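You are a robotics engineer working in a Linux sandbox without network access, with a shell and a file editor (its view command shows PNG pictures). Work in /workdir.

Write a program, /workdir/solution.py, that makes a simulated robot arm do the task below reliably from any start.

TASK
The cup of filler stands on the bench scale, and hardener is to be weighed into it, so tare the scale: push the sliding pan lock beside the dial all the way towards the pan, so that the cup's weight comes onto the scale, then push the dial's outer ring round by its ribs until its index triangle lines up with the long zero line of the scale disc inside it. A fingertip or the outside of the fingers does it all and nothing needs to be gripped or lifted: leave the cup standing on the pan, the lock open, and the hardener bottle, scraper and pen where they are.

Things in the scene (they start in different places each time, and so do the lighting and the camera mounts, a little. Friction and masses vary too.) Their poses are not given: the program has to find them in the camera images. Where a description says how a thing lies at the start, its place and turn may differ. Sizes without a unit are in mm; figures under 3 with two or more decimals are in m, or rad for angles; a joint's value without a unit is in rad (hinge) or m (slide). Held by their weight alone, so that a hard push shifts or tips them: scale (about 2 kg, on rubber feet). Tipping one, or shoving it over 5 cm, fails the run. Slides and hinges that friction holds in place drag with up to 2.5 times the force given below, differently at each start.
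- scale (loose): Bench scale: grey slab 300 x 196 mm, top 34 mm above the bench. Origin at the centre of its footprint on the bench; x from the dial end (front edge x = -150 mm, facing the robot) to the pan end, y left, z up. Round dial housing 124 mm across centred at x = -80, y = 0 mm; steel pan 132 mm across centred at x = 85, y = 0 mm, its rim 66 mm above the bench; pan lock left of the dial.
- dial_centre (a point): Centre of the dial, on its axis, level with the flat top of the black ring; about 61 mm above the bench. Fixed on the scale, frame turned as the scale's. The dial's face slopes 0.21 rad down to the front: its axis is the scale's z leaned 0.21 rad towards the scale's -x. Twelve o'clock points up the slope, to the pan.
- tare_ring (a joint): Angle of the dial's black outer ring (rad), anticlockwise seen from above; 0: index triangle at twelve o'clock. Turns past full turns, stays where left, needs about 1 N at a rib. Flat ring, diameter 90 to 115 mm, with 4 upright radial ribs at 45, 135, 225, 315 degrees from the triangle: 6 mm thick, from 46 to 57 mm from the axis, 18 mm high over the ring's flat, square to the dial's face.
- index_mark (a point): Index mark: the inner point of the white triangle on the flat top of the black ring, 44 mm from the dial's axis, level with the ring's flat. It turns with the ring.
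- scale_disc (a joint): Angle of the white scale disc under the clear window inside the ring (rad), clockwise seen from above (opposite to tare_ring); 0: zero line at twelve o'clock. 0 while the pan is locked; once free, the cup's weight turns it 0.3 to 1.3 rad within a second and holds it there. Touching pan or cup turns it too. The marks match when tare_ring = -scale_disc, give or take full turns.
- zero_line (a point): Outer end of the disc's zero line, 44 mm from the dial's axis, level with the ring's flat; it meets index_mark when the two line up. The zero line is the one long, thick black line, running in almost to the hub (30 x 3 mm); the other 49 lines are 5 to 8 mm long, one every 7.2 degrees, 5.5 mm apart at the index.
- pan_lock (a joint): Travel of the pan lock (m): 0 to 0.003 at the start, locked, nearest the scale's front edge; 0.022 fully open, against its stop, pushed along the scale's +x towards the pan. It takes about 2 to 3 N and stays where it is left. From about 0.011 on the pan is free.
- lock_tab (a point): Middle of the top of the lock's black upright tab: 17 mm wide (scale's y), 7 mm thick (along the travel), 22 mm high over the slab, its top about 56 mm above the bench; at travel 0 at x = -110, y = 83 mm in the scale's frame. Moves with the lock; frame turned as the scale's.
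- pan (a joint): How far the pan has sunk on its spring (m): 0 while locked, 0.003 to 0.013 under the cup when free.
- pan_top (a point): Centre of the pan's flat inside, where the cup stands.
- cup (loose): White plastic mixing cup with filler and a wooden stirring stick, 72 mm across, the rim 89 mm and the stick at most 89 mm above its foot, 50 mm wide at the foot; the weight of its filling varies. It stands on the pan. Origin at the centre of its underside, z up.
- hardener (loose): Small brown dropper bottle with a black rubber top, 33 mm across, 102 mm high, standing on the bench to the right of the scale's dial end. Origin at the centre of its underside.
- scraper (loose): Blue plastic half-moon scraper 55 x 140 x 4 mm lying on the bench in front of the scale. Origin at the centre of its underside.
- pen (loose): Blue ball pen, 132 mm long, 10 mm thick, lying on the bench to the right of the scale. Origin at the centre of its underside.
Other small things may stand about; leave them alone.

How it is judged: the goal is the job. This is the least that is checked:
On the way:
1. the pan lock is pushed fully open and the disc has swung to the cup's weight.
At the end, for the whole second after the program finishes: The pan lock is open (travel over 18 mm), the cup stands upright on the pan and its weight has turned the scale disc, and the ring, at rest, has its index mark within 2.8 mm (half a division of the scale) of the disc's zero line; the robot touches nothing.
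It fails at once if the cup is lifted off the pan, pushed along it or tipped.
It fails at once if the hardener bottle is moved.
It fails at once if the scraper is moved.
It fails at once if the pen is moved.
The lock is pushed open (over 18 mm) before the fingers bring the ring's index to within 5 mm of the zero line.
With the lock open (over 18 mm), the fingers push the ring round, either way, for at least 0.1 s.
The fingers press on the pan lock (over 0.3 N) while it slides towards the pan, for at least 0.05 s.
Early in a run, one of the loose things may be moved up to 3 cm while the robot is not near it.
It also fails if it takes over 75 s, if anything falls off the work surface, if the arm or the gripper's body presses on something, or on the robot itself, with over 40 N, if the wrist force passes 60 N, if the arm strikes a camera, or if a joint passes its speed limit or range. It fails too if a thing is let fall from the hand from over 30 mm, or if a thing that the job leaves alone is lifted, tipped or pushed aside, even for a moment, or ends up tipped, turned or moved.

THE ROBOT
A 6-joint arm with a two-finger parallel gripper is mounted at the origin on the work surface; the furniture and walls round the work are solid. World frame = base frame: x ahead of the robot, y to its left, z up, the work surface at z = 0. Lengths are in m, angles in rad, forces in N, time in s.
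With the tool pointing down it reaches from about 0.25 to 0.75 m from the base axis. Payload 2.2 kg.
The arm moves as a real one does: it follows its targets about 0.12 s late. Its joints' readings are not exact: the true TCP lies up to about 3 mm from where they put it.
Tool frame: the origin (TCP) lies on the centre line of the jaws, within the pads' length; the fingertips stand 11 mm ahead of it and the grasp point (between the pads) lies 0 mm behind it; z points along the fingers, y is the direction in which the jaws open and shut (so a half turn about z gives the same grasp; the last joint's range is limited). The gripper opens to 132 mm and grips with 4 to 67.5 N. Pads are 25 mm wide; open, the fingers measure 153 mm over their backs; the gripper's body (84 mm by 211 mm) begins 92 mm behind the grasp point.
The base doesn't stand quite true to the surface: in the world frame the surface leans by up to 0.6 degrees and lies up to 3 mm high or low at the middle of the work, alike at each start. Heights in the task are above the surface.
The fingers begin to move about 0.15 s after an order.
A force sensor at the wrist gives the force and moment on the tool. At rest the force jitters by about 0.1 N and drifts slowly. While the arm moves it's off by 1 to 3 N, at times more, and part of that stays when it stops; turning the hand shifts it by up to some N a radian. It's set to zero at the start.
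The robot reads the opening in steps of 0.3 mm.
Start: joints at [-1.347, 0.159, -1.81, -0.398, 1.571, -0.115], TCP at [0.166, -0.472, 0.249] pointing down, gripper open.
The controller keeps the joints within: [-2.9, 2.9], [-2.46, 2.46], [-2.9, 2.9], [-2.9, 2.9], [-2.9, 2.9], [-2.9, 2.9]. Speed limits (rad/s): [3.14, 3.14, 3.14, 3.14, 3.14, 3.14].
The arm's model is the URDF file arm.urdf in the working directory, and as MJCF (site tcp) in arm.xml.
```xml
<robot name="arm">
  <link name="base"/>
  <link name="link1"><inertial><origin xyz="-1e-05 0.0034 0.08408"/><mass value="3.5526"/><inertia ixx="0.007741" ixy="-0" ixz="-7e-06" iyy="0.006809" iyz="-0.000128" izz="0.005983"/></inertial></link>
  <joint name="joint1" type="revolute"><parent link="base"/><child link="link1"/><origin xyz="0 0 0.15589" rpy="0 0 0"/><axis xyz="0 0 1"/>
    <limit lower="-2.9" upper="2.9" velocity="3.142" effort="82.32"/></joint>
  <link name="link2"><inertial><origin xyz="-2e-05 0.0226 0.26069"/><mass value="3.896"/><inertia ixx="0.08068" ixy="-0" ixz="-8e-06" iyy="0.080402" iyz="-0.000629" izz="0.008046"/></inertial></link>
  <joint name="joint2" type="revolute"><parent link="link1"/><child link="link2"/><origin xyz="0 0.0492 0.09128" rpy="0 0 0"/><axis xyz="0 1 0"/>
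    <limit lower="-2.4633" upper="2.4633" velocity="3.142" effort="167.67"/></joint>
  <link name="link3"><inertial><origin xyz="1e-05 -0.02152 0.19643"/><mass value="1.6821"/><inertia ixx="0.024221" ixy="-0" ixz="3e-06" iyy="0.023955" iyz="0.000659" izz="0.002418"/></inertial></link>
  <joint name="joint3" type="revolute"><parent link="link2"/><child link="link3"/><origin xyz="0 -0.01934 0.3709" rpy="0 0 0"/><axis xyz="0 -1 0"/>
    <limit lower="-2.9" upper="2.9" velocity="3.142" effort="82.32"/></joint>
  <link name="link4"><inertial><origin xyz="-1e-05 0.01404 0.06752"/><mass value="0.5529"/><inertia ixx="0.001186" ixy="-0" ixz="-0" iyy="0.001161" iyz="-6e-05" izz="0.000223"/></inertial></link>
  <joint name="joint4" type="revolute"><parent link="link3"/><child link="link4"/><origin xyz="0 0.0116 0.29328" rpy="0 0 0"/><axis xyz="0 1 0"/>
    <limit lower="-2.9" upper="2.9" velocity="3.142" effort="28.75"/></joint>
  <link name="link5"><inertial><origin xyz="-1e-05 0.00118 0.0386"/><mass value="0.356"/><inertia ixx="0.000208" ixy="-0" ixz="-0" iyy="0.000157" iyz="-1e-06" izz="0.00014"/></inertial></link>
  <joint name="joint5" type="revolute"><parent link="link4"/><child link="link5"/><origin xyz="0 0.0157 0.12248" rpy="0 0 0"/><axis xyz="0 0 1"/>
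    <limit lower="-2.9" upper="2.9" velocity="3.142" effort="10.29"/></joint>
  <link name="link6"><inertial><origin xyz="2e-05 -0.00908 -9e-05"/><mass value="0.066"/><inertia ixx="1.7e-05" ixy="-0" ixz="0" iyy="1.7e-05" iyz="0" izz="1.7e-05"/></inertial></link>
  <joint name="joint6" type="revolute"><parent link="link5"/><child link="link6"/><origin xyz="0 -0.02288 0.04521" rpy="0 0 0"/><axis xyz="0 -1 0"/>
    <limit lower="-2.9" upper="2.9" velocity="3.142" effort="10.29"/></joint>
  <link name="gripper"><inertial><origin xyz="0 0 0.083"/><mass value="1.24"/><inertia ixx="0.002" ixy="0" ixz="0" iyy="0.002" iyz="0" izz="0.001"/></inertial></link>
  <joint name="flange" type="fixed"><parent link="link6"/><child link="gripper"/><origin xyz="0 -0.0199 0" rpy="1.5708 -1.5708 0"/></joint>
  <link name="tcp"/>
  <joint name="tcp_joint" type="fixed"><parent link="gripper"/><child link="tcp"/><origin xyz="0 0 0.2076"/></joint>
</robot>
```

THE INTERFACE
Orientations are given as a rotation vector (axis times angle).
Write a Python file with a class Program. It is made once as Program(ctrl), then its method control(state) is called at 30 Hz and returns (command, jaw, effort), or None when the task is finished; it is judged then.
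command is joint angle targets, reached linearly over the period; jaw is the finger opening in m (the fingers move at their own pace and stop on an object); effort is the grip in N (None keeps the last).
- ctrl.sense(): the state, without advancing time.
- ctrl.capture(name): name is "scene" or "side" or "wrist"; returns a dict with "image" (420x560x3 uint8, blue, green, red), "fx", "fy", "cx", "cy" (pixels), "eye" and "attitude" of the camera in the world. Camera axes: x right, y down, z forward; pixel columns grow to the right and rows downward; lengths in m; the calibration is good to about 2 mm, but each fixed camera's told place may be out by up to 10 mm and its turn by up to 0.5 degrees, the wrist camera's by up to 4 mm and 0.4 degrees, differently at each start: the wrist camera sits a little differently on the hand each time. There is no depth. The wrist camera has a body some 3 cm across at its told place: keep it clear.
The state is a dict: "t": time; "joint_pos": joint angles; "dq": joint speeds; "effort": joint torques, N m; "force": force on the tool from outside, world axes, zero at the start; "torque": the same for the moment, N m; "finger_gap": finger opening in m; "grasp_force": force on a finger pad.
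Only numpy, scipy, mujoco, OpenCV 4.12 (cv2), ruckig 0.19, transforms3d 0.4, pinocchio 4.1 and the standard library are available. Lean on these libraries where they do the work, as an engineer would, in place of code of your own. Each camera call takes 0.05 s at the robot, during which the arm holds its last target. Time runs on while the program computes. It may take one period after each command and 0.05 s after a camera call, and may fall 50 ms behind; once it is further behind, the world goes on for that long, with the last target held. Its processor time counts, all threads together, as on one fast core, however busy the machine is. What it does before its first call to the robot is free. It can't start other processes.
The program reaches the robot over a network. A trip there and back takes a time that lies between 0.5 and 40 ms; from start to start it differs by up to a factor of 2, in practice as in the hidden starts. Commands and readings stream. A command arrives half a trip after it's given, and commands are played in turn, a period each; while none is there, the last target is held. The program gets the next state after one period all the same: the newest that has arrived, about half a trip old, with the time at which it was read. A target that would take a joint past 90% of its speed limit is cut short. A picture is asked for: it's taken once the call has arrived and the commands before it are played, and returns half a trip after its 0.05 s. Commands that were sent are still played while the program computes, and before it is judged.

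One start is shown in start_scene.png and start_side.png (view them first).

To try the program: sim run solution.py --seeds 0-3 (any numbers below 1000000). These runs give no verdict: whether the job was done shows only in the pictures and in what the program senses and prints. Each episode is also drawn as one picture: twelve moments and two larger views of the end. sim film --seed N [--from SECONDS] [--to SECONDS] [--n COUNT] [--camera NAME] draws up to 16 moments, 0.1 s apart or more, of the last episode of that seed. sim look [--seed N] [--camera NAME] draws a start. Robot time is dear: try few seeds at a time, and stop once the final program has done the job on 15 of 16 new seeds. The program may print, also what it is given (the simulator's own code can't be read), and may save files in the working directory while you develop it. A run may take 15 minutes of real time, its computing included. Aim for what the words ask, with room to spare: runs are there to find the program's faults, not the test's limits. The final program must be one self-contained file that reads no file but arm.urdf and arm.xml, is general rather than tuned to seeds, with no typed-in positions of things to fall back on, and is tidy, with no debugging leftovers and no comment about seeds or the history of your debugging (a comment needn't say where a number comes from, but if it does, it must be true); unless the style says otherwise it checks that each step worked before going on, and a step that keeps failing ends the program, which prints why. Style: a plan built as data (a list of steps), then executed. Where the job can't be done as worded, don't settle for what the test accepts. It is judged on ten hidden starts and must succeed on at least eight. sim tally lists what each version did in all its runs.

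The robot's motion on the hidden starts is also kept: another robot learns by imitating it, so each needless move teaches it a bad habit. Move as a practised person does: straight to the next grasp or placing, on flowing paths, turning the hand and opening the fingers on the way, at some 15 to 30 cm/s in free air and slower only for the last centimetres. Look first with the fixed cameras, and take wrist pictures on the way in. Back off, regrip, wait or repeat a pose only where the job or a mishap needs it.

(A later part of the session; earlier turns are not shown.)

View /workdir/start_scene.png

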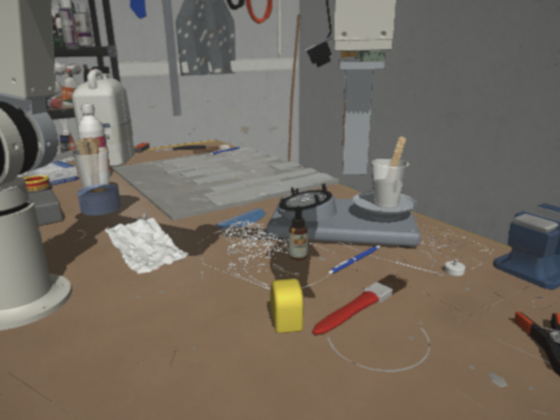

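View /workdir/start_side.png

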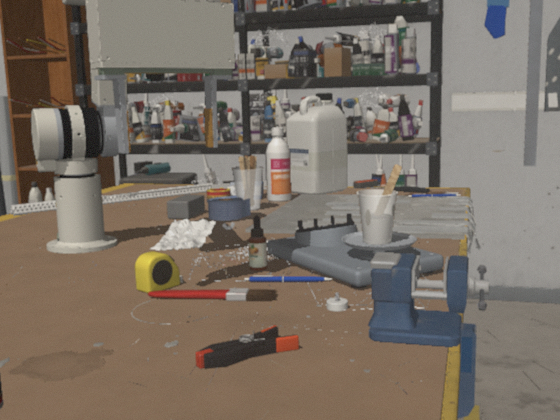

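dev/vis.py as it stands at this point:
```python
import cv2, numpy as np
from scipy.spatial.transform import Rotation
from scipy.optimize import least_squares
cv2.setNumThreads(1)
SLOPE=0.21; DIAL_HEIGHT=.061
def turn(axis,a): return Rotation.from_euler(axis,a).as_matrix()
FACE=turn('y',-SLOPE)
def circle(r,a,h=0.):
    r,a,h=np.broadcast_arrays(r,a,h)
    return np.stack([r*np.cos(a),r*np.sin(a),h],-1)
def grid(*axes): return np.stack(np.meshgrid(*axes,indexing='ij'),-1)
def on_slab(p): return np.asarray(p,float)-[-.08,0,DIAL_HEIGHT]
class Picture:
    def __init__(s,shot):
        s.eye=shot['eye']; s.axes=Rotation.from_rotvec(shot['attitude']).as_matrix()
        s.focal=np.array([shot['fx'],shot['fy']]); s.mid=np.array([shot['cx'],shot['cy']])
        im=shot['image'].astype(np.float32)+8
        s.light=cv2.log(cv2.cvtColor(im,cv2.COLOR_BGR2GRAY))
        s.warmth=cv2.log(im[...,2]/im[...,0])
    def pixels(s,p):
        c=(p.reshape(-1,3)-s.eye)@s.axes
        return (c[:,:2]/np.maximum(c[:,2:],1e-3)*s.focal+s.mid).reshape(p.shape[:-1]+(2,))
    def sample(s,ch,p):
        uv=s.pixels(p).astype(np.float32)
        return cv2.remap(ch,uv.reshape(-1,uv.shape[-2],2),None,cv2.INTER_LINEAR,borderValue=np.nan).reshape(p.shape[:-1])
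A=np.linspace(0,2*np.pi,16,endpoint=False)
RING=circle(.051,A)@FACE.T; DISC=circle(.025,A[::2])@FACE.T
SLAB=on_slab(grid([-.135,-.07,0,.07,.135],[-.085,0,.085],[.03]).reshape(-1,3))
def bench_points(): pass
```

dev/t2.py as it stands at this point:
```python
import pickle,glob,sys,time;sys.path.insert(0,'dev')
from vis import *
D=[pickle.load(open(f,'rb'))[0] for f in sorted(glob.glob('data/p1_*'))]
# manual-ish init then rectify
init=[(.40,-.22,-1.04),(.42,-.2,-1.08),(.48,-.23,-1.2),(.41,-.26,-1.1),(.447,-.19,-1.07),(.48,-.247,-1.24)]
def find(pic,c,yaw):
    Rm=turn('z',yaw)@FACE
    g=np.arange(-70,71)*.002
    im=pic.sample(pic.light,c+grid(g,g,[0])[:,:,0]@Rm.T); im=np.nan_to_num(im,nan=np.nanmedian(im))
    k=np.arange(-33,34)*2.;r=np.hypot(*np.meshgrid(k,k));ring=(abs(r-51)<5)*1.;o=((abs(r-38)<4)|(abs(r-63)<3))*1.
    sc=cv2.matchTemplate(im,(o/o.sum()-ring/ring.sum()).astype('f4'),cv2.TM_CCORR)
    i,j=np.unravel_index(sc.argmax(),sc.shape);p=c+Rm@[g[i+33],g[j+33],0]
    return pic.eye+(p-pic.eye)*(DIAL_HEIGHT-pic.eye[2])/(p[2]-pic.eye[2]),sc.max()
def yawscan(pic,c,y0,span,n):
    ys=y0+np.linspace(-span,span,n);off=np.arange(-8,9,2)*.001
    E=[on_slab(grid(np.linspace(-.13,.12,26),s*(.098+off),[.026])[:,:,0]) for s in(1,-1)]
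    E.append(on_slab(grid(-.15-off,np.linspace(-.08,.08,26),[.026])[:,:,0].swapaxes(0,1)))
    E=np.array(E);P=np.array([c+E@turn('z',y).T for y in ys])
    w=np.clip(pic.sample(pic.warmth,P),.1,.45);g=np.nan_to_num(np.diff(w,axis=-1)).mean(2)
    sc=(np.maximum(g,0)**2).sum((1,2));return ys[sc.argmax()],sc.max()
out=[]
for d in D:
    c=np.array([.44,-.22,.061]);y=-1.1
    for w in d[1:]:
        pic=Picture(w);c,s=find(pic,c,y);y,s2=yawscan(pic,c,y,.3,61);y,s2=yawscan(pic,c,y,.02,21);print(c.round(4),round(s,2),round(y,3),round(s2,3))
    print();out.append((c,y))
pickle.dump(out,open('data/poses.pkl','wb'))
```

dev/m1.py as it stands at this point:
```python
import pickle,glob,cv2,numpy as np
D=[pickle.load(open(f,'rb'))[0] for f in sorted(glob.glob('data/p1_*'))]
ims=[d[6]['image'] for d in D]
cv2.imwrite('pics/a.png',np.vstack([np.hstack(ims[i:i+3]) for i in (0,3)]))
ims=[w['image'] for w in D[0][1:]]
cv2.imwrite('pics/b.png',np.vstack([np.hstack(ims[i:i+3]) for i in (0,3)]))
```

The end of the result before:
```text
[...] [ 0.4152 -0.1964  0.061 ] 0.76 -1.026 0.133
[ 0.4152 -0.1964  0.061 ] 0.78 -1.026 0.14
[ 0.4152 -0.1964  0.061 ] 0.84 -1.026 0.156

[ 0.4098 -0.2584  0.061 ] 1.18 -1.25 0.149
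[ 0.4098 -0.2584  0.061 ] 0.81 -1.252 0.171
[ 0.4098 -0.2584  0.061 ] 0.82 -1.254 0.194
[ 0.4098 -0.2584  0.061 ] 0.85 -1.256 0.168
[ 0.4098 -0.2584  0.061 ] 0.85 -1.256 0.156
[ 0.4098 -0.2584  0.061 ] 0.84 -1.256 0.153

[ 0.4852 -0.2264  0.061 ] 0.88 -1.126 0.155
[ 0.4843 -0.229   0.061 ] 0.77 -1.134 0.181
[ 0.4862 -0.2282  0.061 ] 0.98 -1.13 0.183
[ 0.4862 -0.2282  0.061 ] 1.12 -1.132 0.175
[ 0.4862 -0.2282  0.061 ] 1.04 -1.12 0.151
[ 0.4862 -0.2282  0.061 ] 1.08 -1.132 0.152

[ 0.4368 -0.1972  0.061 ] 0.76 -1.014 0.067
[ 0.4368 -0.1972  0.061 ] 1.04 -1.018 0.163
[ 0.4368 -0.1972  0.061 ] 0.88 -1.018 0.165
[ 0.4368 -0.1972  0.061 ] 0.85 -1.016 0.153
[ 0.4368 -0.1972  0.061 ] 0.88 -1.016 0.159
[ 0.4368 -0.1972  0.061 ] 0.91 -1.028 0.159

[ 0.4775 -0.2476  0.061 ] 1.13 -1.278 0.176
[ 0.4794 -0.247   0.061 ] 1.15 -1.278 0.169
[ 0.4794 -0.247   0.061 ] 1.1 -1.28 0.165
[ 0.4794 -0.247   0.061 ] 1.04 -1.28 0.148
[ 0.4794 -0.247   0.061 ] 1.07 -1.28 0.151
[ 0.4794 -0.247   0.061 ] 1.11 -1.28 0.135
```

```bash
cd /workdir; cat > dev/t3.py <<'E'
import pickle,glob,sys,time;sys.path.insert(0,'dev')
from vis import *
np.set_printoptions(precision=2,suppress=True,linewidth=200)
D=[pickle.load(open(f,'rb'))[0] for f in sorted(glob.glob('data/p1_*'))]
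P=pickle.load(open('data/poses.pkl','rb'))
a=np.linspace(0,2*np.pi,90,endpoint=False)
def edges(pic,c,Rm,r0,sign,span=.005):
    rr=r0+np.linspace(-span,span,21)
    v=np.exp(pic.sample(pic.light,c+circle(rr,a[:,None])@Rm.T))
    g=np.nan_to_num(sign*np.gradient(v,axis=1));k=g[:,1:-1].argmax(1)+1;i=np.arange(len(a))
    l,m,h=g[i,k-1],g[i,k],g[i,k+1];return rr[k]+np.clip(.5*(l-h)/(l-2*m+h-1e-9),-1,1)*(rr[1]-rr[0])
def fitc(r):
    B=np.c_[np.ones(len(a)),np.cos(a),np.sin(a)]
    return least_squares(lambda x:B@x-r*1000,[np.median(r)*1000,0,0],loss='cauchy',f_scale=.3).x
tiles=[];t2=[]
for d,(c,y) in zip(D,P):
    Rm=turn('z',y)@FACE
    for w in d[2:]:
        pic=Picture(w)
        for _ in range(2):
            f=fitc(edges(pic,c,Rm,.0575,1));c=c+Rm@[f[1]/1000,f[2]/1000,0]
        e=Rm.T@(pic.eye-c)
        print(c*1000,'view',e[:2]/e[2],'out',f,'in',fitc(edges(pic,c,Rm,.045,-1)),'hub',fitc(edges(pic,c,Rm,.012,1,.003)),fitc(edges(pic,c,Rm,.0105,-1,.0025)))
    print()
    g=-np.arange(-260,260)*.00025
    tiles.append(np.exp(pic.sample(pic.light,c+grid(g,g,[0])[:,:,0]@Rm.T)))
    t2.append(np.exp(pic.sample(pic.light,c+on_slab(grid(-.05-np.arange(400)*.00025,.113-np.arange(240)*.00025,[.036])[:,:,0])@turn('z',y).T)))
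cv2.imwrite('pics/a.png',np.vstack([np.hstack(tiles[:3]),np.hstack(tiles[3:]),np.hstack(t2+[np.zeros((400,120))])]).astype('u1'))
E
python dev/t3.py
```

View /workdir/pics/a.png

```text
[ 373.73 -221.79   60.63] view [0.23 0.01] out [57.56 -0.11 -0.21] in [45.09  0.69  0.19] hub [12.59 -0.09 -0.08] [10.26 -0.13 -0.04]
[ 373.87 -222.39   60.75] view [0.25 0.16] out [57.59  0.06 -0.07] in [45.06  0.51  0.37] hub [12.66 -0.27  0.1 ] [10.32 -0.34 -0.11]
[ 373.95 -222.5    60.78] view [0.27 0.32] out [57.69  0.01 -0.02] in [45.02  0.82  0.64] hub [12.57 -0.02 -0.26] [10.34 -0.12 -0.3 ]
[ 373.83 -222.52   60.77] view [0.27 0.27] out [57.8  -0.11  0.03] in [44.99  0.81  0.7 ] hub [12.54 -0.08 -0.03] [10.38 -0.12 -0.17]
[ 373.87 -222.35   60.75] view [0.26 0.21] out [57.68  0.    0.01] in [45.02  0.82  0.5 ] hub [12.53 -0.03 -0.16] [10.4  -0.07 -0.24]

[ 414.45 -194.6    60.6 ] view [ 0.23 -0.13] out [57.82 -0.1  -0.05] in [44.89  0.73 -0.12] hub [12.64  0.16 -0.  ] [10.26  0.03 -0.03]
[ 414.72 -194.93   60.69] view [0.25 0.01] out [57.82  0.11  0.  ] in [44.92  0.68 -0.03] hub [12.69  0.03 -0.1 ] [10.31  0.05 -0.18]
[ 414.69 -195.34   60.76] view [0.25 0.15] out [57.83  0.01  0.03] in [44.85  0.78  0.57] hub [12.59  0.13  0.1 ] [10.32  0.06  0.05]
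[ 414.78 -195.16   60.74] view [0.26 0.1 ] out [57.84 -0.   -0.03] in [44.92  0.72  0.35] hub [12.55  0.17  0.  ] [10.38  0.04 -0.06]
[ 415.01 -195.13   60.75] view [0.25 0.02] out [57.72 -0.02 -0.01] in [44.89  0.6   0.05] hub [12.53  0.03 -0.11] [10.39 -0.02 -0.1 ]

[ 409.1  -258.91   61.06] view [ 0.09 -0.05] out [57.73  0.01  0.04] in [45.3   0.32 -0.25] hub [12.69  0.14 -0.17] [10.25  0.03 -0.18]
[ 408.98 -259.27   61.12] view [0.06 0.09] out [57.74 -0.04 -0.01] in [45.28  0.33  0.15] hub [12.6   0.15 -0.09] [10.33  0.08 -0.2 ]
[ 409.07 -259.75   61.23] view [0.02 0.23] out [57.78  0.07  0.04] in [45.26  0.08  0.4 ] hub [12.58  0.03 -0.23] [10.38  0.05 -0.32]
[ 409.01 -259.59   61.19] view [0.02 0.19] out [57.84 -0.01 -0.02] in [45.26  0.2   0.42] hub [12.54  0.17 -0.03] [10.42  0.19 -0.08]
[ 409.22 -259.5    61.18] view [0.02 0.12] out [57.72  0.01  0.02] in [45.21  0.18  0.19] hub [12.54  0.19 -0.2 ] [10.48  0.16 -0.25]

[ 485.08 -227.77   60.82] view [ 0.07 -0.26] out [57.46  0.02 -0.02] in [44.96  0.03 -0.29] hub [12.63 -0.05 -0.01] [10.13 -0.1   0.  ]
[ 486.17 -227.22   60.81] view [ 0.07 -0.14] out [57.23  0.03 -0.04] in [44.96  0.05 -0.26] hub [12.52 -0.04 -0.18] [10.17 -0.   -0.13]
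[ 485.74 -227.69   60.87] view [ 0.04 -0.01] out [57.36 -0.    0.  ] in [44.96  0.07  0.14] hub [12.53 -0.06 -0.01] [10.33 -0.07 -0.03]
[ 485.52 -227.68   60.84] view [ 0.04 -0.08] out [57.24  0.01 -0.02] in [44.88  0.12 -0.13] hub [12.46 -0.04 -0.1 ] [10.34 -0.06 -0.09]
[ 485.88 -227.5    60.84] view [ 0.03 -0.16] out [57.29 -0.01 -0.02] in [44.81  0.15 -0.24] hub [12.44 -0.   -0.1 ] [10.36  0.05 -0.14]

[ 436.55 -196.54   60.86] view [ 0.19 -0.18] out [57.23  0.02  0.08] in [44.7   0.53 -0.43] hub [12.57 -0.02 -0.2 ] [10.13 -0.07 -0.23]
[ 436.97 -196.79   60.95] view [ 0.21 -0.05] out [57.13  0.08 -0.05] in [44.59  0.73 -0.08] hub [12.48  0.03  0.02] [10.16  0.04 -0.01]
[ 437.56 -196.98   61.05] view [0.21 0.09] out [57.08  0.12  0.01] in [44.57  0.64  0.29] hub [12.45 -0.03 -0.03] [10.25 -0.02 -0.06]
[ 437.53 -196.97   61.04] view [0.21 0.03] out [57.01  0.02 -0.01] in [44.54  0.56  0.08] hub [12.4   0.02 -0.1 ] [10.23  0.04 -0.15]
[ 437.26 -196.86   60.99] view [ 0.2  -0.05] out [57.   -0.1  -0.01] in [44.52  0.64 -0.08] hub [12.36  0.11  0.03] [10.26  0.12 -0.01]

[ 478.7  -247.35   61.03] view [ 0.07 -0.24] out [57.54 -0.12  0.11] in [44.85  0.27 -0.71] hub [12.72  0.08 -0.02] [10.24  0.07 -0.  ]
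[ 478.96 -247.36   61.05] view [ 0.04 -0.12] out [57.39 -0.03  0.04] in [44.81  0.26 -0.42] hub [12.55  0.02 -0.13] [10.27  0.04 -0.08]
[ 479.2  -247.41   61.08] view [-0.01  0.  ] out [57.39  0.02  0.05] in [44.85  0.06 -0.07] hub [12.49 -0.01 -0.06] [10.26 -0.02 -0.12]
[ 479.23 -247.34   61.06] view [-0.01 -0.06] out [57.41  0.    0.  ] in [44.81  0.23 -0.23] hub [12.42  0.08 -0.04] [10.31  0.1  -0.08]
[ 479.28 -247.22   61.04] view [-0.01 -0.14] out [57.48 -0.01 -0.02] in [44.8   0.16 -0.51] hub [12.46  0.17 -0.15] [10.4   0.17 -0.1 ]
```

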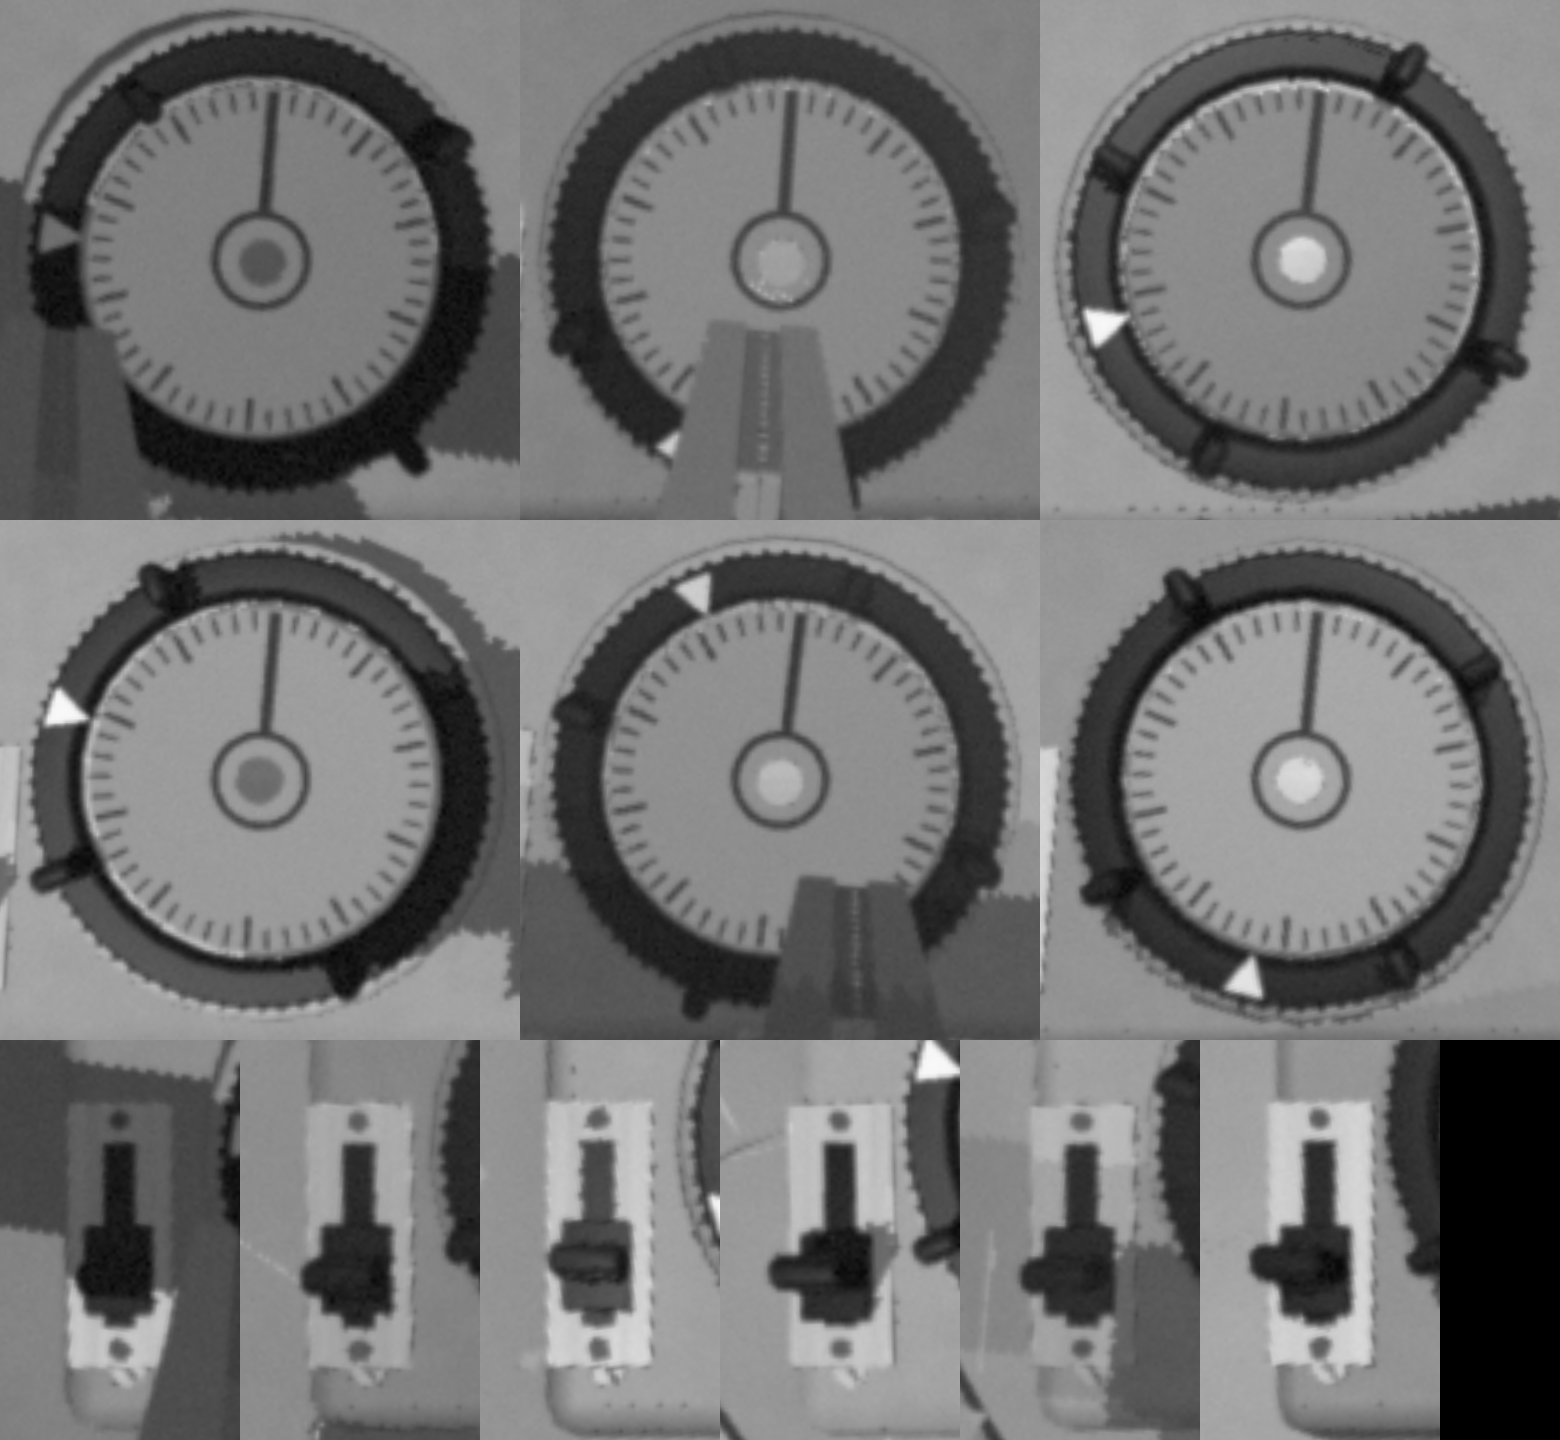

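```bash
cd /workdir; cat > solution.py <<'E'
"""Tare the bench scale: slide the pan lock open, then push the ring's index onto the zero line.

The closed fingers do both pushes, with the hand held square to the dial's face. That keeps the
gripper's body away from the cup and the dial in view of the wrist camera.
Angles on the dial run anticlockwise from twelve o'clock.
"""
from collections import namedtuple

import cv2
import mujoco
import numpy as np
import ruckig
from scipy.ndimage import gaussian_filter1d
from scipy.optimize import least_squares
from scipy.spatial.transform import Rotation

PERIOD = 1 / 30
UP = np.array([0.0, 0.0, 1.0])

# The scale, in its own frame.
DIAL = np.array([-0.080, 0.0, 0.061])
FACE = Rotation.from_euler("y", -0.21).as_matrix()
SLAB_HALF_LENGTH, SLAB_HALF_WIDTH, SLAB_TOP = 0.150, 0.098, 0.034
RING_RADIUS, INDEX_RADIUS, HUB_RADIUS = 0.0575, 0.044, 0.0125
RIB_ANGLES = np.radians([45, 135, 225, 315])
RIB_INNER, RIB_OUTER, RIB_HALF_THICKNESS, RIB_HEIGHT = 0.046, 0.057, 0.003, 0.018
TAB_X, TAB_Y, TAB_HALF_THICKNESS, LOCK_TRAVEL = -0.110, 0.083, 0.0035, 0.022
SLIDER_FRONT, SLIDER_TOP = -0.099, 0.037   # the plate that carries the tab, at travel 0
MIN_SWING = 0.22                           # the cup turns the disc by 0.3 rad or more

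# The closed fingers, in the tool frame.
TIP_AHEAD, TIP_HALF_X, TIP_HALF_Y = 0.011, 0.0125, 0.0105

# Where the fingertip goes.
HOVER_HEIGHT = 0.115      # over the bench, clear of the ribs and the bottle
LOCK_HEIGHT = 0.045       # over the bench, halfway up the tab
RING_HEIGHT = 0.008       # over the dial's face, beside a rib
CROSS_HEIGHT = 0.034      # over the dial's face, clear of the ribs
PUSH_RADIUS = 0.053
STAND_OFF = 0.010         # gap to a tab or rib on coming down
LOOK_SHORT = 0.008        # a push is measured this far from its expected end
STOP_PRESS = 0.0008       # aim this far beyond the lock's stop

FREE_SPEED, NEAR_SPEED, RING_SPEED, LOCK_SPEED, FINE_SPEED = 0.28, 0.16, 0.08, 0.04, 0.02
LANDING_FORCE, PUSH_FORCE = 8.0, 13.0
LOCK_OPEN = 0.0205
FINE_GAP, GOOD_GAP = 0.0006, 0.0014        # index to zero line: aimed for, accepted
TRIES = 3


class StepFailed(Exception):
    pass


def wrap(angle):
    return (angle + np.pi) % (2 * np.pi) - np.pi


def about_z(angle):
    c, s = np.cos(angle), np.sin(angle)
    return np.array([[c, -s, 0], [s, c, 0], [0, 0, 1.0]])


def polar(radius, angle, height=0.0):
    radius, angle, height = np.broadcast_arrays(radius, angle, height)
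    return np.stack([radius * np.cos(angle), radius * np.sin(angle), height], -1)


def mesh(xs, ys, z):
    return np.stack(np.broadcast_arrays(np.reshape(xs, (-1, 1)), np.reshape(ys, (1, -1)), z), -1)


def peak(values):
    """Fractional index of the maximum along the last axis, and its height."""
    k = values[..., 1:-1].argmax(-1)[..., None] + 1
    low, mid, high = (np.take_along_axis(values, k + d, -1)[..., 0] for d in (-1, 0, 1))
    shift = 0.5 * (high - low) / np.maximum(2 * mid - low - high, 1e-9)
    return k[..., 0] + np.clip(shift, -1, 1), mid


class Scale(namedtuple("Scale", "centre yaw")):
    """Pose of the scale: the dial's centre and the heading from dial to pan."""

    @property
    def face_axes(self):
        return about_z(self.yaw) @ FACE

    @property
    def forward(self):
        return about_z(self.yaw)[:, 0]

    def on_body(self, points):
        return self.centre + (np.asarray(points) - DIAL) @ about_z(self.yaw).T

    def on_dial(self, points):
        return self.centre + np.asarray(points) @ self.face_axes.T


# ---------------------------------------------------------------------------------- perception

class Picture:
    """A camera image that can be sampled at world points (NaN outside the frame)."""

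    def __init__(self, shot):
        self.eye = np.asarray(shot["eye"])
        self.axes = Rotation.from_rotvec(shot["attitude"]).as_matrix()
        self.matrix = np.array([[shot["fx"], 0, shot["cx"]], [0, shot["fy"], shot["cy"]], [0, 0, 1]])
        image = shot["image"].astype(np.float32) + 8
        self.grey = cv2.cvtColor(image, cv2.COLOR_BGR2GRAY)
        self.light = cv2.log(self.grey)
        # Red over blue tells the wooden bench from the grey scale, in shadow too.
        self.warmth = np.clip((cv2.log(image[..., 2] / image[..., 0]) - 0.1) / 0.35, 0, 1)

    def sample(self, channel, points):
        projection = (self.matrix @ self.axes.T).astype(np.float32)
        rays = (points - self.eye).astype(np.float32).reshape(-1, 3) @ projection.T
        depth = np.maximum(rays[:, 2], 1e-3)
        u, v = ((rays[:, k] / depth).reshape(-1, points.shape[-2]) for k in (0, 1))
        values = cv2.remap(channel, u, v, cv2.INTER_LINEAR, borderValue=np.nan)
        return values.reshape(points.shape[:-1])


def search_bench(pictures):
    """Rough pose of the scale from the fixed cameras: a dark ring on a grey slab on warm wood."""
    angles = np.linspace(0, 2 * np.pi, 12, endpoint=False)
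    ring = polar(0.051, angles) @ FACE.T
    disc = polar(0.022, angles[::3]) @ FACE.T
    slab = mesh([-0.13, -0.02, 0.05, 0.13], [-0.08, 0.08], SLAB_TOP / 2).reshape(-1, 3) - DIAL
    bench = np.vstack([mesh([-0.1, 0, 0.1], [-0.13, 0.13], 0).reshape(-1, 3),
                       mesh([-0.185, 0.185], [-0.06, 0.06], 0).reshape(-1, 3)]) - DIAL
    for picture in pictures:
        picture.darkest = cv2.erode(picture.light, np.ones((5, 3), np.uint8))

    def score(centres, yaw):
        total = 0
        for picture in pictures:
            def at(channel, model):
                return picture.sample(channel, centres[:, None] + model @ about_z(yaw).T)
            rim = at(picture.darkest, ring).mean(1)
            contrast = at(picture.light, slab).mean(1) - rim
            grey = 1 - at(picture.warmth, np.vstack([slab, disc])).mean(1)
            around = np.nan_to_num(at(picture.warmth, bench)).mean(1)
            total = total + np.nan_to_num(np.minimum(contrast, 1.2) + 3 * grey + around)
        return total / len(pictures)

    def best(centres, yaws):
        scores = np.array([score(centres, yaw) for yaw in yaws])
        i, j = np.unravel_index(scores.argmax(), scores.shape)
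        return Scale(centres[j], yaws[i]), scores[i, j]

    steps = np.arange(-0.8, 0.8, 0.015)
    centres = mesh(steps, steps, DIAL[2]).reshape(-1, 3)
    reach = np.hypot(centres[:, 0], centres[:, 1])
    centres = centres[(reach > 0.22) & (reach < 0.78)]
    for picture in pictures:
        centres = centres[picture.sample(picture.warmth, centres[:, None] + disc).mean(1) < 0.5]
    if not len(centres):
        raise StepFailed("the fixed cameras show nothing like the scale")
    rough, _ = best(centres, np.arange(-np.pi, np.pi, 0.26))
    steps = np.linspace(-0.025, 0.025, 11)
    scale, quality = best(rough.centre + mesh(steps, steps, 0).reshape(-1, 3),
                          rough.yaw + np.linspace(-0.3, 0.3, 11))
    if quality < 3.0:
        raise StepFailed("the fixed cameras show nothing like the scale")
    return scale


def match_ring(picture, scale):
    """Move a rough pose onto the best dark ring within 8 cm."""
    steps = np.arange(-73, 74) * 0.002
    view = np.nan_to_num(picture.sample(picture.light, scale.on_dial(mesh(steps, steps, 0))),
                         nan=picture.light.mean())
    radius = np.hypot(*np.meshgrid(steps[40:-40], steps[40:-40]))
    dark = abs(radius - 0.051) < 0.005
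    pale = (abs(radius - 0.038) < 0.004) | (abs(radius - 0.063) < 0.003)
    match = cv2.matchTemplate(view, (pale / pale.sum() - dark / dark.sum()).astype(np.float32), cv2.TM_CCORR)
    i, j = np.unravel_index(match.argmax(), match.shape)
    ray = scale.on_dial([steps[i + 33], steps[j + 33], 0]) - picture.eye
    return scale._replace(centre=picture.eye + ray * (scale.centre[2] - picture.eye[2]) / ray[2])


def fit_yaw(picture, scale, span):
    """Turn the pose about the dial until the slab's sides and front lie along grey-to-wood edges."""
    across, along, height = np.linspace(-0.008, 0.008, 9), np.linspace(-1, 1, 20), 0.026
    edges = np.array([mesh(0.125 * along, SLAB_HALF_WIDTH + across, height),
                      mesh(0.125 * along, -SLAB_HALF_WIDTH - across, height),
                      mesh(-SLAB_HALF_LENGTH - across, 0.08 * along, height).swapaxes(0, 1)])
    turns = np.arange(-span, span, 0.01)
    points = np.array([scale._replace(yaw=scale.yaw + t).on_body(edges) for t in turns])
    rise = np.nan_to_num(np.diff(picture.sample(picture.warmth, points))).mean(2)
    k, _ = peak((np.maximum(rise, 0) ** 2).sum((1, 2)))
    return scale._replace(yaw=scale.yaw - span + 0.01 * k)


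def fit_dial(picture, scale):
    """Fit the dial's centre in 3D to the edges of ring and hub. None if they are not there."""
    angles = np.tile(np.linspace(0, 2 * np.pi, 60, endpoint=False), 2)
    radii = np.repeat([RING_RADIUS, HUB_RADIUS], 60)
    for span in (0.005, 0.003):
        offsets = np.linspace(-span, span, 17)
        profiles = picture.sample(picture.grey, scale.on_dial(polar(radii[:, None] + offsets, angles[:, None])))
        k, rise = peak(np.nan_to_num(np.gradient(profiles, axis=1)))
        seen = rise > 1.0
        found = radii + np.interp(k, np.arange(17), offsets)
        design = np.c_[np.cos(angles), np.sin(angles), radii]
        if seen.sum() < 40:
            return None
        fit = least_squares(lambda x: design[seen] @ x - found[seen], [0, 0, 1.0], jac=lambda x: design[seen],
                            loss="soft_l1", f_scale=0.0003, x_scale=[1, 1, 20], max_nfev=12)
        ray = scale.on_dial([fit.x[0], fit.x[1], 0]) - picture.eye
        scale = scale._replace(centre=picture.eye + ray / fit.x[2])
    agree = seen & (abs(design @ fit.x - found) < 0.0008)
    plausible = agree[:60].sum() >= 24 and agree[60:].sum() >= 20 and abs(scale.centre[2] - DIAL[2]) < 0.015
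    return scale if plausible else None


def read_dial(picture, scale):
    """Angles of the index triangle and of the zero line; None for one that is not seen."""
    step = np.radians(0.5)
    angles = np.arange(720) * step

    def ridge(radii, half_width):
        """How much paler each ray is than both its neighbours, half_width away."""
        rays = picture.sample(picture.light, scale.on_dial(polar(radii[:, None], angles)))
        shifts = np.round(half_width / radii / step).astype(int)
        left = np.array([ray - np.roll(ray, n) for ray, n in zip(rays, shifts)])
        right = np.array([ray - np.roll(ray, -n) for ray, n in zip(rays, shifts)])
        return np.nan_to_num(left), np.nan_to_num(right)

    def centre_of(response, floor):
        """Middle of the highest peak, taken at half its height."""
        response = gaussian_filter1d(response, 1.5, mode="wrap")
        top = response.argmax()
        if response[top] < floor:
            return None
        near = top + np.arange(-14, 15)
        weights = np.maximum(response[near % 720] - response[top] / 2, 0)
        return wrap(np.average(near, weights=weights) * step)

    index = centre_of(np.minimum(*ridge(np.linspace(0.049, 0.054, 6), 0.009)).mean(0), 0.5)
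    dips = -np.maximum(*ridge(np.linspace(0.017, 0.034, 12), 0.004))
    zero = centre_of(np.median(dips, axis=0), 0.2)
    return index, zero


def read_lock(picture, scale):
    """Travel of the lock, from the front edge of its dark slider on the pale plate beside the slot."""
    travels = np.arange(-0.005, 0.029, 0.0005)
    lanes = TAB_Y + np.array([-0.007, -0.006, 0.006, 0.007])
    profile = picture.sample(picture.light, scale.on_body(mesh(SLIDER_FRONT + travels, lanes, SLIDER_TOP)))
    grey = np.exp(profile).mean(1)
    dark = np.nanmin(grey)
    rise = np.gradient(grey) * (np.minimum.accumulate(grey[::-1])[::-1] > 0)
    contrast = np.nan_to_num(np.log(grey[6:] / grey[:-6]))
    rough = contrast.argmax()
    if contrast[rough] < 0.35:
        return None
    k, _ = peak(np.gradient(grey)[rough:rough + 7])
    return travels[rough] + 0.0005 * k


# -------------------------------------------------------------------------------------- motion

class Arm:
    """Moves the fingertip by strokes. Strokes that overlap in time add up to one flowing path."""

    Stroke = namedtuple("Stroke", "start profile offset")

    def __init__(self):
        self.model = mujoco.MjModel.from_xml_path("arm.xml")
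        self.data = mujoco.MjData(self.model)

    def begin(self, joints):
        self.joints = np.array(joints)
        tip, axes = self.tip_pose(joints)
        self.start_axes = Rotation.from_matrix(axes)
        self.goal = np.r_[tip, 0, 0, 0]      # position, and turn from the start as a rotation vector
        self.strokes, self.clock = [], 0.0

    def tip_pose(self, joints):
        self.data.qpos[:] = joints
        mujoco.mj_kinematics(self.model, self.data)
        axes = self.data.site("tcp").xmat.reshape(3, 3).copy()
        return self.data.site("tcp").xpos + TIP_AHEAD * axes[:, 2], axes

    def add(self, offset, length, speed):
        """Start a stroke; offset(s) is its displacement at the share s of its length."""
        if length < 1e-5:
            return
        request, profile = ruckig.InputParameter(1), ruckig.Trajectory(1)
        request.target_position = [1.0]
        request.max_velocity = [speed / length]
        request.max_acceleration = [min(0.7, 6 * speed) / length]
        request.max_jerk = [min(4.0, 50 * speed) / length]
        ruckig.Ruckig(1).calculate(request, profile)
        self.strokes.append(self.Stroke(self.clock, profile, offset))
        self.goal = self.goal + offset(1.0)

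    def move_to(self, tip, speed, axes=None):
        turn = self.goal[3:] if axes is None else (Rotation.from_matrix(axes) * self.start_axes.inv()).as_rotvec()
        delta = np.r_[tip, turn] - self.goal
        self.add(lambda s: s * delta, max(np.linalg.norm(delta[:3]), 0.2 * np.linalg.norm(delta[3:])), speed)

    def move_by(self, delta, speed):
        self.move_to(self.goal[:3] + delta, speed)

    def follow(self, path, speed):
        """Run along a polyline, shifted to begin at the present goal."""
        along = np.r_[0, np.cumsum(np.linalg.norm(np.diff(path, axis=0), axis=1))]
        self.add(lambda s: np.r_[[np.interp(s * along[-1], along, c) for c in (path - path[0]).T], 0, 0, 0],
                 along[-1], speed)

    def halt_at(self, tip):
        self.goal = np.r_[tip, self.target()[3:]]
        self.strokes = []

    def time_left(self):
        return max((s.start + s.profile.duration - self.clock for s in self.strokes), default=0.0)

    def target(self):
        return self.goal + sum(s.offset(s.profile.at_time(self.clock - s.start)[0][0]) - s.offset(1.0)
                               for s in self.strokes)

    def advance(self):
        """Joint targets one period further on."""
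        self.clock += PERIOD
        self.strokes = [s for s in self.strokes if self.clock < s.start + s.profile.duration]
        target = self.target()
        wanted = (Rotation.from_rotvec(target[3:]) * self.start_axes).as_matrix()
        joints, jacobian = self.joints.copy(), np.zeros((6, 6))
        for _ in range(3):
            tip, axes = self.tip_pose(joints)
            mujoco.mj_comPos(self.model, self.data)
            mujoco.mj_jac(self.model, self.data, jacobian[:3], jacobian[3:], tip, self.model.body("gripper").id)
            error = np.r_[target[:3] - tip, Rotation.from_matrix(wanted @ axes.T).as_rotvec()]
            joints += np.linalg.lstsq(jacobian, error, rcond=1e-3)[0]
        if (abs(joints) > self.model.jnt_range[:, 1] - 0.02).any() or abs(joints - self.joints).max() > 2.5 * PERIOD:
            self.goal, self.strokes = np.r_[self.tip_pose(self.joints)[0], target[3:]], []
            raise StepFailed("the place is out of the arm's reach")
        self.joints = joints
        return joints


def rib_contact_path(rib_angles, sense):
    """Fingertip places, in the dial's frame, that just touch a rib when pushing in the given sense."""
    side = np.linspace(-1, 1, 51)
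    outline = np.vstack([mesh(TIP_HALF_X * side, [-TIP_HALF_Y, TIP_HALF_Y], 0).reshape(-1, 3),
                         mesh([-TIP_HALF_X, TIP_HALF_X], TIP_HALF_Y * side, 0).reshape(-1, 3)])
    table = np.radians(np.arange(360))
    radius = PUSH_RADIUS + polar(1, table) @ outline.T
    lead = polar(1, table + np.pi / 2 * sense) @ outline.T
    behind = np.where((radius > RIB_INNER) & (radius < RIB_OUTER), lead, 0).max(1) + RIB_HALF_THICKNESS
    behind = np.interp(rib_angles, table, gaussian_filter1d(behind, 4, mode="wrap"), period=2 * np.pi)
    return polar(PUSH_RADIUS, rib_angles, RING_HEIGHT) - polar(behind, rib_angles + np.pi / 2 * sense)


# ---------------------------------------------------------------------------------------- task

Step = namedtuple("Step", "name action retry_from")


class Program:
    def __init__(self, ctrl):
        cv2.setNumThreads(1)
        self.ctrl = ctrl
        self.arm = Arm()
        self.state = self.scale = self.index = self.zero = self.travel = None
        self.plan = [
            Step("find the scale", self.find_scale, "find the scale"),
            Step("fly to the lock", self.fly_to_lock, "find the scale"),
            Step("lower behind the tab", self.lower_behind_tab, "fly to the lock"),
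            Step("push the lock open", self.push_lock, "fly to the lock"),
            Step("reach behind a rib", self.reach_rib, "reach behind a rib"),
            Step("push the ring round", self.push_ring, "reach behind a rib"),
            Step("withdraw and check", self.withdraw, "reach behind a rib"),
        ]
        self.run = self.execute()

    def control(self, state):
        self.state = state
        joints = next(self.run, None)
        return None if joints is None else (joints, 0.0, 20.0)

    def execute(self):
        """Run the plan. A failed step lifts the hand clear and goes back to its retry point."""
        self.arm.begin(self.state["joint_pos"])
        tip, axes = self.arm.tip_pose(self.state["joint_pos"])
        shot = Picture(self.ctrl.capture("wrist"))
        self.tip_from_eye = shot.axes.T @ (tip - shot.eye)
        names = [step.name for step in self.plan]
        failures = dict.fromkeys(names, 0)
        k = 0
        while k < len(self.plan):
            step = self.plan[k]
            try:
                yield from step.action()
                k += 1
            except StepFailed as failure:
                failures[step.name] += 1
                print(f"'{step.name}' failed: {failure}")
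                yield from self.lift_clear()
                if failures[step.name] == TRIES:
                    print(f"Giving up: '{step.name}' failed {TRIES} times.")
                    return
                k = names.index(step.retry_from)
        print(f"Tared: index {1000 * abs(self.gap()) * INDEX_RADIUS:.1f} mm from the zero line, "
              f"lock at {1000 * self.travel:.1f} mm.")

    # Moving and looking

    def tip(self):
        return self.arm.tip_pose(self.state["joint_pos"])[0]

    def play(self, until=0.0, limit=None):
        """Move until the strokes have `until` seconds left (negative: that long past their end).

        Stops where it is and returns True if the force changes by more than `limit`.
        """
        before = self.state["force"].copy()
        for _ in range(int(np.ceil((self.arm.time_left() - until) / PERIOD))):
            yield self.arm.advance()
            if limit and np.linalg.norm(self.state["force"] - before) > limit:
                self.arm.halt_at(self.tip())
                return True
        return False

    def lift_clear(self):
        self.arm.move_by(UP * max(HOVER_HEIGHT - self.arm.goal[2], 0), NEAR_SPEED)
        yield from self.play(until=-0.2)

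    def look(self, search=False):
        """Update the scale's pose and readings from a wrist picture. Returns the tip's place then."""
        picture = Picture(self.ctrl.capture("wrist"))
        scale = None if search else fit_dial(picture, self.scale)
        if scale is None:
            scale = fit_dial(picture, fit_yaw(picture, match_ring(picture, self.scale), 0.5))
        if scale is None:
            raise StepFailed("the wrist camera does not see the dial")
        self.scale = fit_yaw(picture, scale, 0.06)
        self.index, self.zero = read_dial(picture, self.scale)
        self.travel_seen = read_lock(picture, self.scale)
        return picture.eye + picture.axes @ self.tip_from_eye

    def gap(self):
        """Turn that the ring still needs."""
        if self.index is None or self.zero is None:
            raise StepFailed("the index or the zero line is not in view")
        return wrap(self.zero - self.index)

    def tab_contact(self, travel, height=LOCK_HEIGHT):
        return self.scale.on_body([TAB_X + travel - TAB_HALF_THICKNESS - TIP_HALF_X * FACE[0, 0], TAB_Y, height])

    def aim_over_lock(self, speed):
        self.arm.move_to(self.tab_contact(-STAND_OFF, HOVER_HEIGHT), speed,
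                         self.scale.face_axes @ np.diag([1.0, -1.0, -1.0]))

    # The steps

    def find_scale(self):
        self.scale = search_bench([Picture(self.ctrl.capture(name)) for name in ("scene", "side")])
        yield self.arm.advance()

    def fly_to_lock(self):
        self.aim_over_lock(FREE_SPEED)
        yield from self.play(until=0.75)
        try:
            self.look(search=True)
            self.aim_over_lock(NEAR_SPEED)
        except StepFailed:
            pass        # the hand can still hide the dial here; the next picture decides
        yield from self.play(until=0.1)
        self.look()

    def lower_behind_tab(self):
        self.aim_over_lock(NEAR_SPEED)
        yield from self.play(until=0.45)
        self.arm.move_by(UP * (LOCK_HEIGHT - HOVER_HEIGHT), NEAR_SPEED)
        if (yield from self.play(until=0.1, limit=LANDING_FORCE)):
            raise StepFailed("the fingers landed on something")

    def push_lock(self):
        self.arm.move_to(self.tab_contact(LOCK_TRAVEL - LOOK_SHORT), LOCK_SPEED)
        yield from self.play(until=0.05, limit=PUSH_FORCE)
        for _ in range(TRIES):
            tip = self.look()
            self.travel = self.travel_seen
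            if self.travel is None:
                raise StepFailed("the lock is not in view")
            if self.travel > LOCK_OPEN:
                return
            ahead = (tip - self.arm.goal[:3]) @ self.scale.forward + LOCK_TRAVEL - self.travel + STOP_PRESS
            self.arm.move_by(ahead * self.scale.forward, FINE_SPEED)
            yield from self.play(until=-0.2, limit=PUSH_FORCE)
        raise StepFailed(f"the lock stays at {1000 * self.travel:.1f} mm")

    def reach_rib(self):
        axis = self.scale.face_axes[:, 2]
        height = (self.arm.goal[:3] - self.scale.centre) @ axis
        if height < CROSS_HEIGHT:
            self.arm.move_by(axis * (CROSS_HEIGHT - height) - 0.003 * self.scale.forward, NEAR_SPEED)
        yield from self.play(until=0.3)
        self.look()
        turn = self.gap()
        if self.zero > -MIN_SWING:
            raise StepFailed("the disc has not swung to the cup's weight")
        self.sense = 1 if turn > 0 else -1
        # Only the two ribs opposite the index leave both marks in view at the end of the push.
        options = []
        for rib in RIB_ANGLES[1:3]:
            start = self.index + rib - self.sense * STAND_OFF / PUSH_RADIUS
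            place = self.scale.on_dial(rib_contact_path(start, self.sense))
            options.append((np.linalg.norm(place - self.arm.goal[:3]), rib, start, place))
        _, self.rib, self.rib_start, place = min(options)
        self.arm.move_to(place + axis * (CROSS_HEIGHT - RING_HEIGHT), FREE_SPEED)
        yield from self.play(until=0.25)
        self.arm.move_to(place, NEAR_SPEED)
        if (yield from self.play(until=0.1, limit=LANDING_FORCE)):
            raise StepFailed("the fingers landed on something")

    def push_ring(self):
        def path(start, turn):
            return self.scale.on_dial(rib_contact_path(start + np.linspace(0, turn, 90), self.sense))

        first = self.gap() + self.sense * (STAND_OFF - LOOK_SHORT) / PUSH_RADIUS
        self.arm.follow(path(self.rib_start, first), RING_SPEED)
        jammed = yield from self.play(until=0.05, limit=PUSH_FORCE)
        for _ in range(5):
            if jammed:
                raise StepFailed("the ring does not give way")
            tip = self.look()
            if self.sense * self.gap() * INDEX_RADIUS < FINE_GAP:
                break
            rest = path(self.index + self.rib, self.gap())
            self.arm.move_to(tip + rest[-1] - rest[0], FINE_SPEED)
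            jammed = yield from self.play(until=-0.25, limit=PUSH_FORCE)
        back = path(self.index + self.rib, -self.sense * 0.004 / PUSH_RADIUS)
        self.arm.follow(back, LOCK_SPEED)
        yield from self.play(until=0.15)

    def withdraw(self):
        self.arm.move_by(self.scale.face_axes[:, 2] * 0.05, NEAR_SPEED)
        yield from self.play(until=-0.1)
        self.look()
        miss = abs(self.gap()) * INDEX_RADIUS
        if miss > GOOD_GAP:
            raise StepFailed(f"the index is {1000 * miss:.1f} mm from the zero line")
E
cat > dev/t4.py <<'E'
import pickle,glob,sys,time;sys.path.insert(0,'.')
from solution import *
np.set_printoptions(precision=1,suppress=True,linewidth=200);cv2.setNumThreads(1)
D=[pickle.load(open(f,'rb'))[0] for f in sorted(glob.glob('data/p1_*'))]
f=lambda x,k:None if x is None else round(float(x*k),2)
for d in D:
    t=time.process_time();s0=search_bench([Picture(d[0][n]) for n in('scene','side')]);print('coarse',s0.centre*1000,round(s0.yaw,3),round(time.process_time()-t,3))
    for w in d[1:]:
        t=time.process_time();p=Picture(w);s=fit_dial(p,fit_yaw(p,match_ring(p,s0),.5))
        if s is None: print(None);continue
        s=fit_yaw(p,s,.06);i,z=read_dial(p,s);print('      ',s.centre*1000,round(s.yaw,3),f(i,57.3),f(z,57.3),f(read_lock(p,s),1000),round(time.process_time()-t,3))
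for fn in sorted(glob.glob('data/p0_*')):
    d=pickle.load(open(fn,'rb'));s0=search_bench([Picture(d[n]) for n in('scene','side')]);print('coarse',s0.centre*1000,round(s0.yaw,3))
E
OMP_NUM_THREADS=1 python dev/t4.py
```

```text
coarse [ 380. -230.   61.] -0.922 0.09
       [ 373.1 -222.7   66.9] -0.954 83.54 -4.53 2.53 0.01
       [ 373.7 -221.7   61.1] -0.957 82.81 -4.14 3.04 0.008
       [ 373.9 -222.1   61.6] -0.954 82.62 -4.38 3.1 0.007
       [ 374.  -222.5   61.7] -0.955 82.89 -4.19 3.05 0.007
       [ 374.1 -222.4   61.8] -0.955 83.42 -4.45 2.86 0.007
       [ 373.9 -222.4   61.2] -0.957 83.71 -4.1 2.81 0.007
coarse [ 420. -205.   61.] -0.762 0.068
       [ 413.3 -196.5   66.7] -1.024 None -3.69 2.73 0.009
       [ 414.3 -194.8   62.5] -1.024 150.72 -3.83 3.21 0.007
       [ 414.7 -195.    62.6] -1.023 150.4 -3.96 3.19 0.007
       [ 415.  -195.4   62.3] -1.023 None -3.76 3.57 0.008
       [ 415.  -195.3   62.5] -1.022 None -3.73 3.44 0.007
       [ 415.  -195.2   61.8] -1.023 None -3.9 3.44 0.007
coarse [ 420. -270.   61.] -1.242 0.084
       [ 408.2 -259.6   66.8] -1.255 108.72 -6.43 2.98 0.008
       [ 408.9 -258.8   62.1] -1.258 108.17 -6.37 3.52 0.007
       [ 409.  -259.2   62.6] -1.255 108.03 -6.35 3.91 0.007
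       [ 409.2 -259.4   62.7] -1.254 108.05 -6.27 4.01 0.007
       [ 409.2 -259.4   62.6] -1.249 107.64 -6.83 4.33 0.007
       [ 409.2 -259.5   62.1] -1.257 108.2 -6.23 3.61 0.007
coarse [ 495. -215.   61.] -1.182 0.08
       [ 485.3 -227.4   63.2] -1.126 71.56 -5.11 1.43 0.008
       [ 485.2 -227.8   60.1] -1.13 70.69 -5.03 1.07 0.007
       [ 486.4 -227.4   58.9] -1.128 70.37 -5.34 1.56 0.007
       [ 485.8 -227.8   59.8] -1.128 70.38 -5.16 1.43 0.007
       [ 485.7 -227.9   59.1] -1.128 70.22 -5.36 1.58 0.007
       [ 486.1 -227.7   59.5] -1.129 70.48 -5.18 1.49 0.007
coarse [ 435. -195.   61.] -0.802 0.075
       [ 434.8 -197.5   63.1] -1.029 25.53 -6.98 1.9 0.008
       [ 436.7 -196.4   58.7] -1.025 24.08 -6.96 2.61 0.007
       [ 437.  -196.7   59. ] -1.023 23.67 -7.28 3.04 0.008
       [ 437.4 -197.1   58.7] -1.019 23.22 -7.48 3.13 0.009
       [ 437.4 -197.    58.9] -1.022 23.54 -7.38 2.93 0.008
       [ 437.4 -196.9   58.7] -1.023 23.72 -7.36 2.72 0.007
coarse [ 465. -245.   61.] 0.038 0.073
None
       [ 479.1 -247.8   58.9] -0.323 111.45 -57.86 None 0.007
       [ 478.6 -247.8   60.2] -0.49 120.2 -48.57 None 0.007
       [ 478.6 -247.6   62.4] -0.362 112.49 -56.41 None 0.007
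None
       [ 478.7 -247.7   61.8] -0.352 112.56 -56.35 None 0.007
coarse [ 420. -205.   61.] -0.762
coarse [ 495. -215.   61.] -1.182
coarse [ 420. -270.   61.] -1.242
coarse [ 380. -230.   61.] -0.922
coarse [ 435. -195.   61.] -0.802
coarse [ 465. -245.   61.] 0.038
coarse [ 430. -170.   61.] -0.802
coarse [ 375. -250.   61.] -0.622
```

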